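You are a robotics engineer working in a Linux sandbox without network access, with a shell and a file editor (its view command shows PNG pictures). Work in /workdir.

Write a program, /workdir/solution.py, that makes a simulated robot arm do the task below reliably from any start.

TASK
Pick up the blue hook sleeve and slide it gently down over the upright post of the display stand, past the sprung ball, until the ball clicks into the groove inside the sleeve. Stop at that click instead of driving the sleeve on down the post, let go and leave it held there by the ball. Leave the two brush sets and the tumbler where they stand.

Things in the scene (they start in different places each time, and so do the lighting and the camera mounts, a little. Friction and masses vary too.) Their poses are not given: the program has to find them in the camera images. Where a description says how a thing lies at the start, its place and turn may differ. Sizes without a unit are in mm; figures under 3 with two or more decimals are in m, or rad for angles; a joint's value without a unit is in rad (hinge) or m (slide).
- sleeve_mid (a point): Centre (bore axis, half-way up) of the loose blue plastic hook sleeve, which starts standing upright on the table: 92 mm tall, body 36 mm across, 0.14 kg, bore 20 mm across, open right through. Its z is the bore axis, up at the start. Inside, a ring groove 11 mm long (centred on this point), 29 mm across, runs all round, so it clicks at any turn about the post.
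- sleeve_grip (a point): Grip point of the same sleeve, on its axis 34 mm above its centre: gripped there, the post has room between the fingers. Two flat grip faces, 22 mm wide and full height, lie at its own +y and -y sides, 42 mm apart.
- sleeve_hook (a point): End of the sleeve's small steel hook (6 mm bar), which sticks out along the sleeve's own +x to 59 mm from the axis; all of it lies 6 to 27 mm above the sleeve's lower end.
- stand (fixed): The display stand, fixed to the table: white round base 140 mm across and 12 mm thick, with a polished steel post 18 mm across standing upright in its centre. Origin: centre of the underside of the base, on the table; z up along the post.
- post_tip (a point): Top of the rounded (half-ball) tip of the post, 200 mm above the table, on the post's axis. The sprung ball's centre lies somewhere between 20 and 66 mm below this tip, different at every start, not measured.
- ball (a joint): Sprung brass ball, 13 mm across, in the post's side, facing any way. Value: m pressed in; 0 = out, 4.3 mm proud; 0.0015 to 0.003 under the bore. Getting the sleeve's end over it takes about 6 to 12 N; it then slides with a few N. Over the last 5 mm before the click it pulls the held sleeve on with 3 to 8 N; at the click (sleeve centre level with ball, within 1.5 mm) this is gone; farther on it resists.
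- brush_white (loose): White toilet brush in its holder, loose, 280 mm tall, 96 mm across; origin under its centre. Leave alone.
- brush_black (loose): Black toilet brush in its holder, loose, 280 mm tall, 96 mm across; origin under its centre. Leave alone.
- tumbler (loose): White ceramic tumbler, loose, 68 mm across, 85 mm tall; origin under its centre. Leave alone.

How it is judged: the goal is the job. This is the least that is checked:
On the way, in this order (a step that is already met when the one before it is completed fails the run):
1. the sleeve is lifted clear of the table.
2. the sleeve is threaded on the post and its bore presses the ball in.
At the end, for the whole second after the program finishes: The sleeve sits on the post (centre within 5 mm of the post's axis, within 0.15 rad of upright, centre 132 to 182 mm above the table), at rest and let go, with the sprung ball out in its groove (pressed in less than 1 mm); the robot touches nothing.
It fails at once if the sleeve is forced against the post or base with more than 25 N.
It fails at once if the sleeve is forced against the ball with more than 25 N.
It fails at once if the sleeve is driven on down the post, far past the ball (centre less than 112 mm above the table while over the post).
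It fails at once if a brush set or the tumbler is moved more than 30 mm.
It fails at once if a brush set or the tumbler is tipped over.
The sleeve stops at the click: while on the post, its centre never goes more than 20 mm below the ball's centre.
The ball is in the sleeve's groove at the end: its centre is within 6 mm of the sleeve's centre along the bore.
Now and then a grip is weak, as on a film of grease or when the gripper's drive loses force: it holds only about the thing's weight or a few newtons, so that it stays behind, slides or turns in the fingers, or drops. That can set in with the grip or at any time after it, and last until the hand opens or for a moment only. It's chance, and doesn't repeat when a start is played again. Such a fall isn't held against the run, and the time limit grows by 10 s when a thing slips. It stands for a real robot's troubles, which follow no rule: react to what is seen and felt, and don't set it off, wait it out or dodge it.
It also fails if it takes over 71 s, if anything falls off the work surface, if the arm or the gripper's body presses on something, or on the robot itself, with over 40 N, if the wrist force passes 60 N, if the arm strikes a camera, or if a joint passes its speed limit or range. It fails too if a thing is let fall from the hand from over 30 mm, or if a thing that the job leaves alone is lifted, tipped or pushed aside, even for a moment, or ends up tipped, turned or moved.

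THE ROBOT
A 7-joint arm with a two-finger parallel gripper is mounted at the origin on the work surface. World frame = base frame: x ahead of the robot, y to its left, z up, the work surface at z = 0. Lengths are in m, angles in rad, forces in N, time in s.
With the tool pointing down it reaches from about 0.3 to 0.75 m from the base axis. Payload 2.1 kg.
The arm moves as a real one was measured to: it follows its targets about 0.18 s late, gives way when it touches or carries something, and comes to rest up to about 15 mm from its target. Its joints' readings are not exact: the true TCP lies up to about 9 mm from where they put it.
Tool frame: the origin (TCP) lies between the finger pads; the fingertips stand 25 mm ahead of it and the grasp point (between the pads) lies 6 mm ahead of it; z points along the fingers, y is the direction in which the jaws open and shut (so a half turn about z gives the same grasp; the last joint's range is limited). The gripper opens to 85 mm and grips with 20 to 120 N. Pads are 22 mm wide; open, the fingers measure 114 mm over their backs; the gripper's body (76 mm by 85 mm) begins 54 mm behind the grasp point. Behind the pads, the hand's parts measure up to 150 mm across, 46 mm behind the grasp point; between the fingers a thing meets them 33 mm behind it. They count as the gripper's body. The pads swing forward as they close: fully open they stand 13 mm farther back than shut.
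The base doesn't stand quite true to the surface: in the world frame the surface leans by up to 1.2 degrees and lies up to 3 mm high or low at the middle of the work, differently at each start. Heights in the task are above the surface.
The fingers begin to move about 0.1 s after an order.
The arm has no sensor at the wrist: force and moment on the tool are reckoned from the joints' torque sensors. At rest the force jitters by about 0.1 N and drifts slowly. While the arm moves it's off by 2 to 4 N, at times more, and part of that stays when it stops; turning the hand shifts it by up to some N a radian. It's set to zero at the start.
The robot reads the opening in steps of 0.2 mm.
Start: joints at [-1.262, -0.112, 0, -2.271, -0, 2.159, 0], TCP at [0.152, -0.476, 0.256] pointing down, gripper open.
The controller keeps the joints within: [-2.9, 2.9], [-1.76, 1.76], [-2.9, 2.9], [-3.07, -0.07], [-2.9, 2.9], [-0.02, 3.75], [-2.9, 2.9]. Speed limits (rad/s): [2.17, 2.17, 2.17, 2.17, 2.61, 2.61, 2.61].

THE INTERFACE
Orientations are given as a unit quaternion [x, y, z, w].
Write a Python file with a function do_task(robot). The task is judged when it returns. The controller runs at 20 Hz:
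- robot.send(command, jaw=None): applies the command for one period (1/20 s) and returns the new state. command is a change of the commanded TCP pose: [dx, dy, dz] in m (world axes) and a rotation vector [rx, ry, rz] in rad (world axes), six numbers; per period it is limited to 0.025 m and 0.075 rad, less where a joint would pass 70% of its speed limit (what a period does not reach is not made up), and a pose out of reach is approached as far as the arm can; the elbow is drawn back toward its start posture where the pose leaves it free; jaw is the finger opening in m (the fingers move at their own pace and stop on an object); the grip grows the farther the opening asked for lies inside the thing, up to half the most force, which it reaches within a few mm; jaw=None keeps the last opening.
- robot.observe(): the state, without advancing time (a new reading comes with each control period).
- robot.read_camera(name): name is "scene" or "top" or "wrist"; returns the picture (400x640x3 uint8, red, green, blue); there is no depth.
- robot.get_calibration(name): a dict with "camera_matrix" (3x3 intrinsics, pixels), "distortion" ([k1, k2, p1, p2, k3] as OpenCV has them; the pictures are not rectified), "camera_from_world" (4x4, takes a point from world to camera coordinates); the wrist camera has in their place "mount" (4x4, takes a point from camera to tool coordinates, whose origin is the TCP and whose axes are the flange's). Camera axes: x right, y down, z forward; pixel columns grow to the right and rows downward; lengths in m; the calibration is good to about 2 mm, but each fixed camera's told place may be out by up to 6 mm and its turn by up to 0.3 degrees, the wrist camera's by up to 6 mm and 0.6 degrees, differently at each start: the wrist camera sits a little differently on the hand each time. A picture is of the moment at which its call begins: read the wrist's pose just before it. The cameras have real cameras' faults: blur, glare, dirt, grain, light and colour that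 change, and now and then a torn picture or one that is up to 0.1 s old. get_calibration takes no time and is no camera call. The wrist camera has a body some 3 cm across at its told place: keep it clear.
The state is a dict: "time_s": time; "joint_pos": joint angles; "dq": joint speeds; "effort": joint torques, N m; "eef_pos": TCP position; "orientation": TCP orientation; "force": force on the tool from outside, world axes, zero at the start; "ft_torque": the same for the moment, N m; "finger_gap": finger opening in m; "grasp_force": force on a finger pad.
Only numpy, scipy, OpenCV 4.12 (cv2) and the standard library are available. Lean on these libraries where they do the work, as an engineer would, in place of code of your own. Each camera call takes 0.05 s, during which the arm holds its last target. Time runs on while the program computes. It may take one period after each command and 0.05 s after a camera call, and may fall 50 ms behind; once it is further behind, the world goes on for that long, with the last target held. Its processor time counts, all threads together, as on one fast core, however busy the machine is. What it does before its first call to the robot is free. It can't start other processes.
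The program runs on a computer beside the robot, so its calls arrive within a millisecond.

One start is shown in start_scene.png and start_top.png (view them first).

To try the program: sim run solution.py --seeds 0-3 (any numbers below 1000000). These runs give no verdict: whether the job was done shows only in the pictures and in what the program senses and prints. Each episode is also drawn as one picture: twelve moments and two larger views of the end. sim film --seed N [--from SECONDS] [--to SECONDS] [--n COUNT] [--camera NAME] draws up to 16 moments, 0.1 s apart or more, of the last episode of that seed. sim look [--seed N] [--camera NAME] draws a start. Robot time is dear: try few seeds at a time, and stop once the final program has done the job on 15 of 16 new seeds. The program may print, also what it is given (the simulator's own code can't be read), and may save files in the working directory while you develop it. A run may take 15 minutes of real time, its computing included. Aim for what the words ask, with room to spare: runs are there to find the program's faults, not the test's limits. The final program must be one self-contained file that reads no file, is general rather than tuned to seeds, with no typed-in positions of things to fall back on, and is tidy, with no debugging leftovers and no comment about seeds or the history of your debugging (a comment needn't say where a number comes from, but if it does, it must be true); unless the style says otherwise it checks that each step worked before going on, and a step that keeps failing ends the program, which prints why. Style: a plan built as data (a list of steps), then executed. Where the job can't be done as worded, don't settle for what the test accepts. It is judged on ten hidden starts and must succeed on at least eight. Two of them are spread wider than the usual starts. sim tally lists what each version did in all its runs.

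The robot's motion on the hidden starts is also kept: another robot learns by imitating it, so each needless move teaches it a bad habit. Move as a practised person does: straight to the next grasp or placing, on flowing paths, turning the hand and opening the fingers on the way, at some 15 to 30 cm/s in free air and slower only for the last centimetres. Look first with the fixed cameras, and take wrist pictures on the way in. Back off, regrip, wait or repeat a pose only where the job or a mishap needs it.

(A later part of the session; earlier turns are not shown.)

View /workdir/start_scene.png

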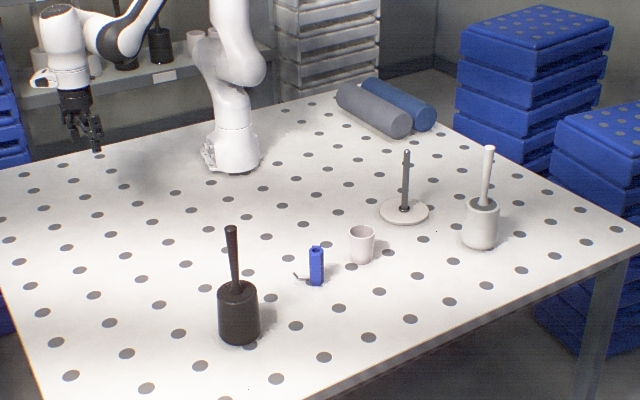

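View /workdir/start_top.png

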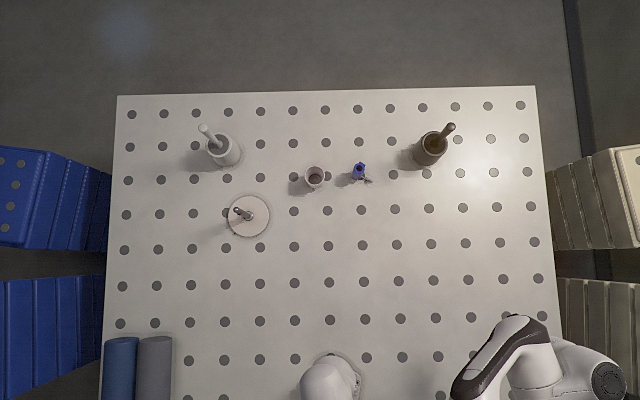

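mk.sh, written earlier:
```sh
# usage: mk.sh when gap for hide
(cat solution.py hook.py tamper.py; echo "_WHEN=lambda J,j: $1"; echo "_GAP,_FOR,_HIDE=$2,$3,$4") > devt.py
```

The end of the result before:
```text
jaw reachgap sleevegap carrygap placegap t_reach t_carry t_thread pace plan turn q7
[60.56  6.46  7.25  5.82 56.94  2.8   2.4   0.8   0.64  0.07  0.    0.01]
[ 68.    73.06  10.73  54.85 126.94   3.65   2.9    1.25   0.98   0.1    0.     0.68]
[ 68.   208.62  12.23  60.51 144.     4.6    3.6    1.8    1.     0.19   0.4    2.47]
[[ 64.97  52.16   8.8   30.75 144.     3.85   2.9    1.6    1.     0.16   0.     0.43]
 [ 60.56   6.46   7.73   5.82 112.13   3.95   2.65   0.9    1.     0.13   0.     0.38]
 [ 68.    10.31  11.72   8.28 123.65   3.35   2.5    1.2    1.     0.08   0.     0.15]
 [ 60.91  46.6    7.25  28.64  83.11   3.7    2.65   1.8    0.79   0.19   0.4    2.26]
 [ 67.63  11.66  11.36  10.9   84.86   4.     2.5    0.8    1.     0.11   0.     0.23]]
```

```bash
cd /workdir && sed -n 1,420p solution.py
```

```bash
cd /workdir && sed -n 420,820p solution.py
```

```bash
cd /workdir && sed -n 820,1250p solution.py; cat hook.py; cat mk.sh
```

```text
"""Slide the blue hook sleeve onto the stand's post and leave it clicked on the sprung ball.

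All poses are 4x4 matrices in the table's frame (z = 0 on the surface). The lattice of dots on the
table is measured at the start and ties the three cameras and the arm's readings to that frame.
The sleeve's own frame has its origin on the bore axis at the lower end.
"""
import itertools
from collections import Counter, deque, namedtuple
from functools import cached_property

import cv2
import numpy as np
from numpy.linalg import inv, norm
from scipy.interpolate import BPoly
from scipy.ndimage import map_coordinates
from scipy.optimize import least_squares
from scipy.spatial.transform import Rotation

cv2.setNumThreads(1)

PERIOD = 0.05
ARM_LAG = 0.18
WORK_AREA = (0.2, 0.9, -0.6, 0.6)       # x and y spans searched for things
DOT_RADIUS = 0.017

SLEEVE_HEIGHT = 0.092
GRIP_HEIGHT = 0.086                     # TCP above the sleeve's lower end
POST_HEIGHT = 0.200
BALL_DEPTHS = (0.020, 0.066)            # range of the ball's centre below the post's tip
BALL_LEAD = 0.005                       # the sleeve's end meets the ball this far above its centre
CLICK_TRAVEL = BALL_LEAD + SLEEVE_HEIGHT / 2
LAST_MEETING = BALL_DEPTHS[1] - BALL_LEAD + 0.003       # any deeper, a stop is the groove's doing

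JAW_OPEN, JAW_NARROW, JAW_EMPTY, JAW_SHUT = 0.068, 0.058, 0.032, 0.026
FIRM_GRIP, FAILING_GRIP = 30.0, 10.0
CRUISE, ACCELERATION, TURN_RATE = 0.27, 0.6, 0.9
SLIDE_SPEED, CLICK_SPEED = 0.030, 0.016
SEEN = 0.25                             # least support of a wrist view's fit that is believed
UP = np.array([0.0, 0.0, 1.0])
NEARBY = np.array(list(itertools.product((0, -0.1, 0.1), repeat=2)))     # shifts to try for a free spot

# The arm's links (length, offset, twist; modified Denavit-Hartenberg) and the joint ranges planned in.
LINKS = [(0, 0.333, 0), (0, 0, -np.pi / 2), (0, 0.316, np.pi / 2), (0.0825, 0, np.pi / 2),
         (-0.0825, 0.384, -np.pi / 2), (0, 0, np.pi / 2), (0.088, 0.2554, np.pi / 2)]
JOINT_LOW = np.array([-2.7, -1.6, -2.7, -2.95, -2.6, 0.3, -2.6])
JOINT_HIGH = np.array([2.7, 1.6, 2.7, -0.7, 2.6, 3.55, 2.6])
JOINT_STEPS = 0.58 * PERIOD * np.repeat([2.17, 2.61], (4, 3))     # kept below where commands get cut
FRICTION_PLAY = np.repeat([0.018, 0.045], 3)                      # most that friction and sag explain


# ---------------------------------------------------------------- geometry

def pose(turn=(0, 0, 0), position=(0, 0, 0)):
    T = np.eye(4)
    T[:3, :3] = cv2.Rodrigues(np.asarray(turn, float))[0]
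    T[:3, 3] = position
    return T


def apply(T, points):
    return np.asarray(points) @ T[:3, :3].T + T[:3, 3]


def at_height(xy, z=0.0):
    xy = np.asarray(xy, float)
    return np.concatenate([xy, np.full(xy.shape[:-1] + (1,), z)], axis=-1)


def difference(A, B):
    """Shift and rotation vector, in the outer frame's axes, that take pose B to pose A."""
    turn = Rotation.from_matrix(A[:3, :3] @ B[:3, :3].T).as_rotvec()
    return np.r_[A[:3, 3] - B[:3, 3], turn]


def moved(T, change):
    """The pose that differs from T by `change`."""
    result = pose(change[3:]) @ T
    result[:3, 3] = T[:3, 3] + change[:3]
    return result


def raised(T, height):
    return pose(position=height * UP) @ T


def median_pose(poses):
    return moved(poses[-1], np.median([difference(T, poses[-1]) for T in poses], axis=0))


def heading(T):
    return np.arctan2(T[1, 0], T[0, 0])


def upright(xy, yaw=0.0, z=0.0):
    return pose(yaw * UP, at_height(xy, z))


def wrap(angle):
    return (angle + np.pi) % (2 * np.pi) - np.pi


def smoothstep(share):
    share = np.clip(share, 0, 1)
    return share * share * (3 - 2 * share)


def tilt(T):
    return np.arccos(np.clip(T[2, 2], -1, 1))


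def righted(T):
    """T, turned the shortest way until its z points up."""
    axis = np.cross(T[:3, 2], UP)
    return moved(T, np.r_[0, 0, 0, axis * tilt(T) / (norm(axis) + 1e-9)])


def disc(radius, z, corners=24):
    angles = np.linspace(0, 2 * np.pi, corners, endpoint=False)
    return at_height(radius * np.c_[np.cos(angles), np.sin(angles)], z)


def box(*spans):
    return np.array(list(itertools.product(*spans)), float)


# Convex parts as the cameras show them: outlines lie about half a millimetre inside the true size.
SLEEVE_PARTS = [np.vstack([disc(0.0175, 0.0005), disc(0.0175, 0.0915)])] + [
    box((-0.0105, 0.0105), (side * 0.017, side * 0.0206), (0.0005, 0.0915)) for side in (1, -1)]
BORE_MOUTH = disc(0.0104, 0.0915)
HOOK_BAR = np.linspace((0.024, 0, 0.009), (0.046, 0, 0.009), 8)
HOOK_TIP = np.linspace((0.049, 0, 0.012), (0.056, 0, 0.024), 4)
BASE_RIM = disc(0.070, 0.012, 48)
POST_SHAFT = np.vstack([disc(0.009, 0.02), disc(0.009, 0.191), disc(0.0064, 0.1974)])
OPEN_PADS = [box((-0.0102, 0.0102), (side * 0.04275, side * 0.05025), (-0.028, 0.0095))
             for side in (1, -1)]

# Balls (x, y, z, radius) that cover the hand in the tool frame and the sleeve in its own.
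HAND_BALLS = np.array([(0, 0.040, 0.008, 0.015), (0, -0.040, 0.008, 0.015),
                       (0, 0.050, -0.040, 0.025), (0, -0.050, -0.040, 0.025),
                       (0, 0, -0.090, 0.050), (-0.072, 0, -0.119, 0.028),
                       (0, 0, -0.180, 0.075), (0, 0, -0.280, 0.100)])
SLEEVE_BALLS = np.array([(0, 0, 0.018, 0.024), (0, 0, 0.060, 0.024), (0.048, 0, 0.016, 0.014)])

# The two ways to hold the sleeve from above by its flat faces: hand poses in the sleeve's frame.
TOP_GRASPS = [pose(yaw * UP, GRIP_HEIGHT * UP) @ pose((np.pi, 0, 0)) for yaw in (0, np.pi)]

# Turns about its centre that leave the sleeve's outline as it is and move only the hook.
SLEEVE_CENTRE = pose(position=SLEEVE_HEIGHT / 2 * UP)
SLEEVE_SYMMETRIES = [SLEEVE_CENTRE @ pose(turn) @ inv(SLEEVE_CENTRE)
                     for turn in np.vstack([np.zeros(3), np.pi * np.eye(3)])]


def slanted_grasp(sleeve, slant, side):
    """A grasp on a lying sleeve, in its frame, with the hand leaning out over its upper end."""
    across = np.cross(UP, sleeve[:3, 2])
    across /= norm(across)
    fingers = -np.cos(slant) * UP - np.sin(slant) * np.cross(across, UP)
    hand = pose(position=apply(sleeve, 0.068 * UP) - 0.010 * fingers)
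    hand[:3, :3] = np.c_[np.cross(side * across, fingers), side * across, fingers]
    return inv(sleeve) @ raised(hand, max(0.0, 0.028 - hand[2, 3]))


# ---------------------------------------------------------------- pictures

class View:
    """An undistorted picture, with the camera's pose T."""

    def __init__(self, image, calibration, T):
        self.K, self.T = np.array(calibration["camera_matrix"]), T
        if np.any(calibration["distortion"]):
            image = cv2.undistort(image, self.K, np.array(calibration["distortion"]))
        self.image = image
        levels = np.arange(256, dtype=np.float32)
        self.gray = cv2.LUT(cv2.cvtColor(image, cv2.COLOR_RGB2GRAY), np.log(levels + 4))
        white = np.percentile(image[64:280:8, 120:520:8].reshape(-1, 3), 60, axis=0) + 1
        curve = ((levels[:, None] / white + 0.02) ** 0.7).astype(np.float32)
        self.tone = cv2.GaussianBlur(cv2.LUT(image, curve[None]), (5, 5), 0.7)

    def project(self, points, T=None):
        T = self.T if T is None else T
        rays = (np.asarray(points) - T[:3, 3]) @ T[:3, :3] @ self.K.T
        return rays[..., :2] / np.maximum(rays[..., 2:], 1e-3)

    def rectify(self, layer, area, step, z=0.0):
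        """A layer of the picture laid on the level plane at z; columns run along x, rows along y."""
        x0, x1, y0, y1 = area
        plane = np.array([[step, 0, x0], [0, step, y0], [0, 0, z], [0, 0, 1]])
        size = (round((x1 - x0) / step), round((y1 - y0) / step))
        return cv2.warpPerspective(layer, self.K @ inv(self.T)[:3] @ plane, size,
                                   flags=cv2.INTER_LINEAR | cv2.WARP_INVERSE_MAP)

    def level_point(self, pixel, z):
        """Where the ray through a pixel meets the level plane at z."""
        ray = self.T[:3, :3] @ inv(self.K) @ at_height(pixel, 1.0)
        return self.T[:3, 3] + ray * (z - self.T[2, 3]) / ray[2]

    @cached_property
    def blueness(self):
        """How much bluer each pixel is than the bright table around it."""
        small = cv2.resize(self.image, (80, 50), interpolation=cv2.INTER_AREA)
        small = cv2.medianBlur(cv2.dilate(small, np.ones((5, 5), np.uint8)), 13)
        white = cv2.resize(small.astype(np.float32) + 1, self.image.shape[1::-1])
        red, green, blue = cv2.split(self.image / white)
        return (blue - np.maximum(green, (red + green) / 2)) / (blue + 0.15)

    @cached_property
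    def evidence(self):
        """1 where the sleeve shows, -1 where it is not, 0 where something dark may hide it."""
        return np.clip((self.blueness - 0.12) / 0.08, -np.clip(3 * self.tone[..., 1] - 1, 0, 1), 1)


def clear_of_hand(column, row):
    """Whether a pixel of the wrist camera looks past the open hand."""
    return row < np.where(np.abs(column - 320) < 50, 315, 235)


def find_dots(view, area, step=0.0025):
    """Where the view puts the centres of the table's dots."""
    flat = view.rectify(view.gray, area, step)
    half = int(1.5 * DOT_RADIUS / step)
    radii = np.hypot(*np.mgrid[-half:half + 1, -half:half + 1])
    template = np.clip((radii - DOT_RADIUS / step) / 1.5 + 0.5, 0, 1).astype(np.float32)
    match = cv2.matchTemplate(flat, template, cv2.TM_CCOEFF_NORMED)
    match[cv2.erode(flat, np.ones(template.shape, np.uint8))[half:-half, half:-half] < 1] = 0
    peaks = (match > 0.9) & (match == cv2.dilate(match, np.ones((9, 9), np.uint8)))
    row, col = np.argwhere(peaks[1:-1, 1:-1]).T + 1
    across = col + vertex(match[row, col - 1], match[row, col], match[row, col + 1])
    down = row + vertex(match[row - 1, col], match[row, col], match[row + 1, col])
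    return (np.c_[across, down] + half) * step + (area[0], area[2])


def vertex(before, peak, after):
    """Offset, in samples, of the top of the parabola through three samples."""
    return np.clip((after - before) / np.maximum(2 * (2 * peak - before - after), 1e-6), -0.5, 0.5)


class Table:
    """The lattice of dots and the surface's lean. Fitting them corrects the fixed views' poses."""

    def __init__(self, views):
        dots = [find_dots(view, (0.05, 0.95, -0.7, 0.7)) for view in views]
        if min(map(len, dots)) < 12:
            raise Mishap("the table's dots cannot be made out", PLAN)
        gaps = dots[0][:, None] - dots[0][None]
        pitch = np.median(np.sort(norm(gaps, axis=2), axis=1)[:, 1])
        gaps = gaps[norm(gaps, axis=2) < 1.25 * pitch]
        basis = np.array([np.median(gaps[gaps[:, axis] > 0.7 * pitch], axis=0) for axis in (0, 1)])
        origin = dots[0][norm(dots[0] - dots[0].mean(axis=0), axis=1).argmin()]
        cells = [np.round((found - origin) @ inv(basis)) for found in dots]
        pixels = [view.project(at_height(found)) for view, found in zip(views, dots)]
        middle = pose(position=at_height(origin))
        spread = np.r_[0.012, 0.012, 0.003, np.full(6 * len(views), 0.003)]

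        def unpack(p):
            lean = middle @ pose((p[5], p[6], 0), p[7] * UP) @ inv(middle)
            cameras = [inv(lean) @ view.T @ pose(error[:3], error[3:])
                       for view, error in zip(views, p[8:].reshape(-1, 6))]
            return p[:2], np.diag(p[2:4]) @ pose(p[4] * UP)[:2, :2].T, lean, cameras

        def residuals(p):
            origin, basis, _, cameras = unpack(p)
            misses = [view.project(at_height(origin + cell @ basis), T) - seen
                      for view, cell, seen, T in zip(views, cells, pixels, cameras)]
            return np.r_[np.concatenate(misses).ravel() / 0.2, p[5:] / spread]

        start = np.r_[origin, np.diag(basis), np.zeros(1 + len(spread))]
        fit = least_squares(residuals, start, loss="soft_l1", x_scale=0.003, ftol=1e-4, max_nfev=20)
        self.origin, self.basis, self.lean, cameras = unpack(fit.x)
        for view, T in zip(views, cameras):
            view.T = T

    def locate(self, view):
        """A wrist view's pose from the dots in it, and their number; None if too few agree."""
        x, y = view.T[:2, 3]
        reach = min(0.42, 1.3 * view.T[2, 3])
        dots = find_dots(view, (x - reach, x + reach, y - reach, y + reach))
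        pixels = view.project(at_height(dots))
        points = at_height(self.origin + np.round((dots - self.origin) @ inv(self.basis)) @ self.basis)
        guess = inv(view.T)
        while len(points) >= 7:
            turn, shift = cv2.solvePnPRefineLM(points, pixels, view.K, None,
                                               cv2.Rodrigues(guess[:3, :3])[0], guess[:3, 3:].copy())
            T = inv(pose(turn, shift.ravel()))
            misses = norm(view.project(points, T) - pixels, axis=1)
            if misses.max() < np.clip(3 * np.median(misses), 0.3, 1.0):
                return T, len(points)
            points, pixels = (np.delete(a, misses.argmax(), axis=0) for a in (points, pixels))
        return None


def ring_map(views, radius, z, step):
    """For each place in the work area, how well the views show a level ring around it."""
    half = int(radius / step) + 3
    y, x = np.mgrid[-half:half + 1, -half:half + 1]
    ring = np.exp(-((np.hypot(x, y) - radius / step) / 0.7) ** 2 / 2)
    ring /= ring.sum()
    doubled = 2 * np.arctan2(y, x)
    score = 0
    for view in views:
        flat = view.rectify(view.gray, WORK_AREA, step, z)
        gx, gy = cv2.Sobel(flat, -1, 1, 0, scale=1 / 8), cv2.Sobel(flat, -1, 0, 1, scale=1 / 8)
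        power = gx * gx + gy * gy
        power += 4 * np.median(power[::4, ::4]) + 1e-4
        score += cv2.filter2D((gx * gx - gy * gy) / power, -1, ring * np.cos(doubled))
        score += cv2.filter2D(2 * gx * gy / power, -1, ring * np.sin(doubled))
    return score / len(views)


def find_round_things(views, step=0.003):
    """Places of the stand, the brush sets and the tumbler by their rims, the clearest first."""
    maps = {"stand": ring_map(views, 0.070, 0.012, step),
            "brush": ring_map(views, 0.037, 0.115, step),
            "tumbler": ring_map(views, 0.033, 0.085, step)}
    wanted, found = ["stand", "brush", "brush", "tumbler"], []
    while wanted:
        kind = max(wanted, key=lambda name: maps[name].max())
        wanted.remove(kind)
        cell = cv2.minMaxLoc(maps[kind])[3]
        found.append((kind, np.array(cell) * step + WORK_AREA[::2]))
        for layer in maps.values():
            cv2.circle(layer, cell, int(0.08 / step), 0, -1)
    return found


def find_blue(views, heights, step=0.003):
    """The place in the work area that looks bluest from all the views at the given heights."""
    score = 1
    for view in views:
        layer = np.mean([view.rectify(view.blueness, WORK_AREA, step, z) for z in heights], axis=0)
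        score = score * (np.maximum(cv2.blur(layer, (9, 9)), 0) + 0.02)
    return np.array(cv2.minMaxLoc(score)[3]) * step + WORK_AREA[::2]


def blue_blob(view, z, step=0.003):
    """Centre and long direction of the bluest patch in one view, laid on the level plane at z."""
    layer = cv2.blur(view.rectify(view.evidence + 1, WORK_AREA, step, z), (3, 3))
    col, row = cv2.minMaxLoc(cv2.GaussianBlur(layer, (0, 0), 5))[3]
    _, labels = cv2.connectedComponents((layer > 1.2).astype(np.uint8))
    cells = np.argwhere(labels == labels[row, col])[:, ::-1].astype(float)
    centre, axes = cv2.PCACompute(cells, None)
    return centre[0] * step + WORK_AREA[::2], np.arctan2(axes[0, 1], axes[0, 0])


def match_silhouette(view, T, reach=0):
    """Shift a sleeve at T level, by up to `reach` pixels, to cover the most blue.

    Returns the shifted pose and the mean evidence under it.
    """
    hulls = [cv2.convexHull(view.project(apply(T, part)).clip(-999, 1999).astype(np.float32))
             for part in SLEEVE_PARTS]
    left, top, width, height = cv2.boundingRect(np.vstack(hulls))
    if max(width, height) > 300:
        return T, 0.0
    mask = np.zeros((height, width), np.float32)
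    for hull in hulls:
        cv2.fillConvexPoly(mask, np.round(hull - (left, top)).astype(np.int32), 1.0)
    corner = np.float32([[1, 0, reach - left], [0, 1, reach - top]])
    patch = cv2.warpAffine(view.evidence, corner, (width + 2 * reach, height + 2 * reach))
    _, best, _, shift = cv2.minMaxLoc(cv2.matchTemplate(patch, mask, cv2.TM_CCORR))
    centre = (T @ SLEEVE_CENTRE)[:3, 3]
    if reach:
        T = pose(position=view.level_point(view.project(centre) + shift - reach, centre[2]) - centre) @ T
    return T, best / max(mask.sum(), 1)


def agreement(view, T):
    return match_silhouette(view, T)[1]


def hook_score(views, T):
    """How clearly the views show the thin hook of a sleeve at pose T."""
    score = 0
    for view in views:
        ridges = []
        for bar in (HOOK_BAR, HOOK_TIP):
            pixels = view.project(apply(T, bar))
            along = pixels[-1] - pixels[0]
            width = max(2.2, 0.005 * view.K[0, 0] / norm(T[:3, 3] - view.T[:3, 3]))
            aside = width * along[::-1] * (1, -1) / (norm(along) + 1e-9)
            mid, left, right = (map_coordinates(view.gray, (pixels + k * aside).T[::-1], order=1)
                                for k in (0, 1, -1))
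            ridges.append(np.maximum(np.minimum(left, right) - mid, mid - np.maximum(left, right)))
        score += np.clip(np.concatenate(ridges), -0.03, 0.3).mean()
    return score


# ---------------------------------------------------------------- fitting outlines

def outline(view, T, parts, spacing):
    """Points on the silhouette of a union of convex parts, and their outward normals in the view."""
    hulls = []
    for part in parts:
        pixels = view.project(apply(T, part))
        order = cv2.convexHull(pixels.astype(np.float32), returnPoints=False).ravel()
        sides = np.roll(pixels[order], -1, axis=0) - pixels[order]
        lengths = norm(sides, axis=1) + 1e-9
        hulls.append((part[order], pixels[order], sides[:, ::-1] * (1, -1) / lengths[:, None], lengths))
    points, normals = [], []
    for index, (corners, _, normal, lengths) in enumerate(hulls):
        ends = np.cumsum(lengths)
        along = np.arange(spacing / 2, ends[-1], spacing)
        side = np.searchsorted(ends, along)
        left = ((ends[side] - along) / lengths[side])[:, None]
        samples = corners[side] * left + np.roll(corners, -1, axis=0)[side] * (1 - left)
        just_outside = view.project(apply(T, samples)) + 0.5 * normal[side]
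        free = np.ones(len(samples), bool)
        for _, pixels, other, _ in hulls[:index] + hulls[index + 1:]:
            free &= (just_outside @ other.T - (pixels * other).sum(axis=1)).max(axis=1) > 0
        points.append(samples[free])
        normals.append(normal[side][free])
    return np.vstack(points), np.vstack(normals)


def blue_inside(rise):
    return 0.6 * np.maximum(rise[..., 0], 0) + np.maximum(rise[..., 0] - rise[..., 2], 0)


def dark_inside(rise):
    return np.maximum(rise.mean(axis=-1), 0)
```

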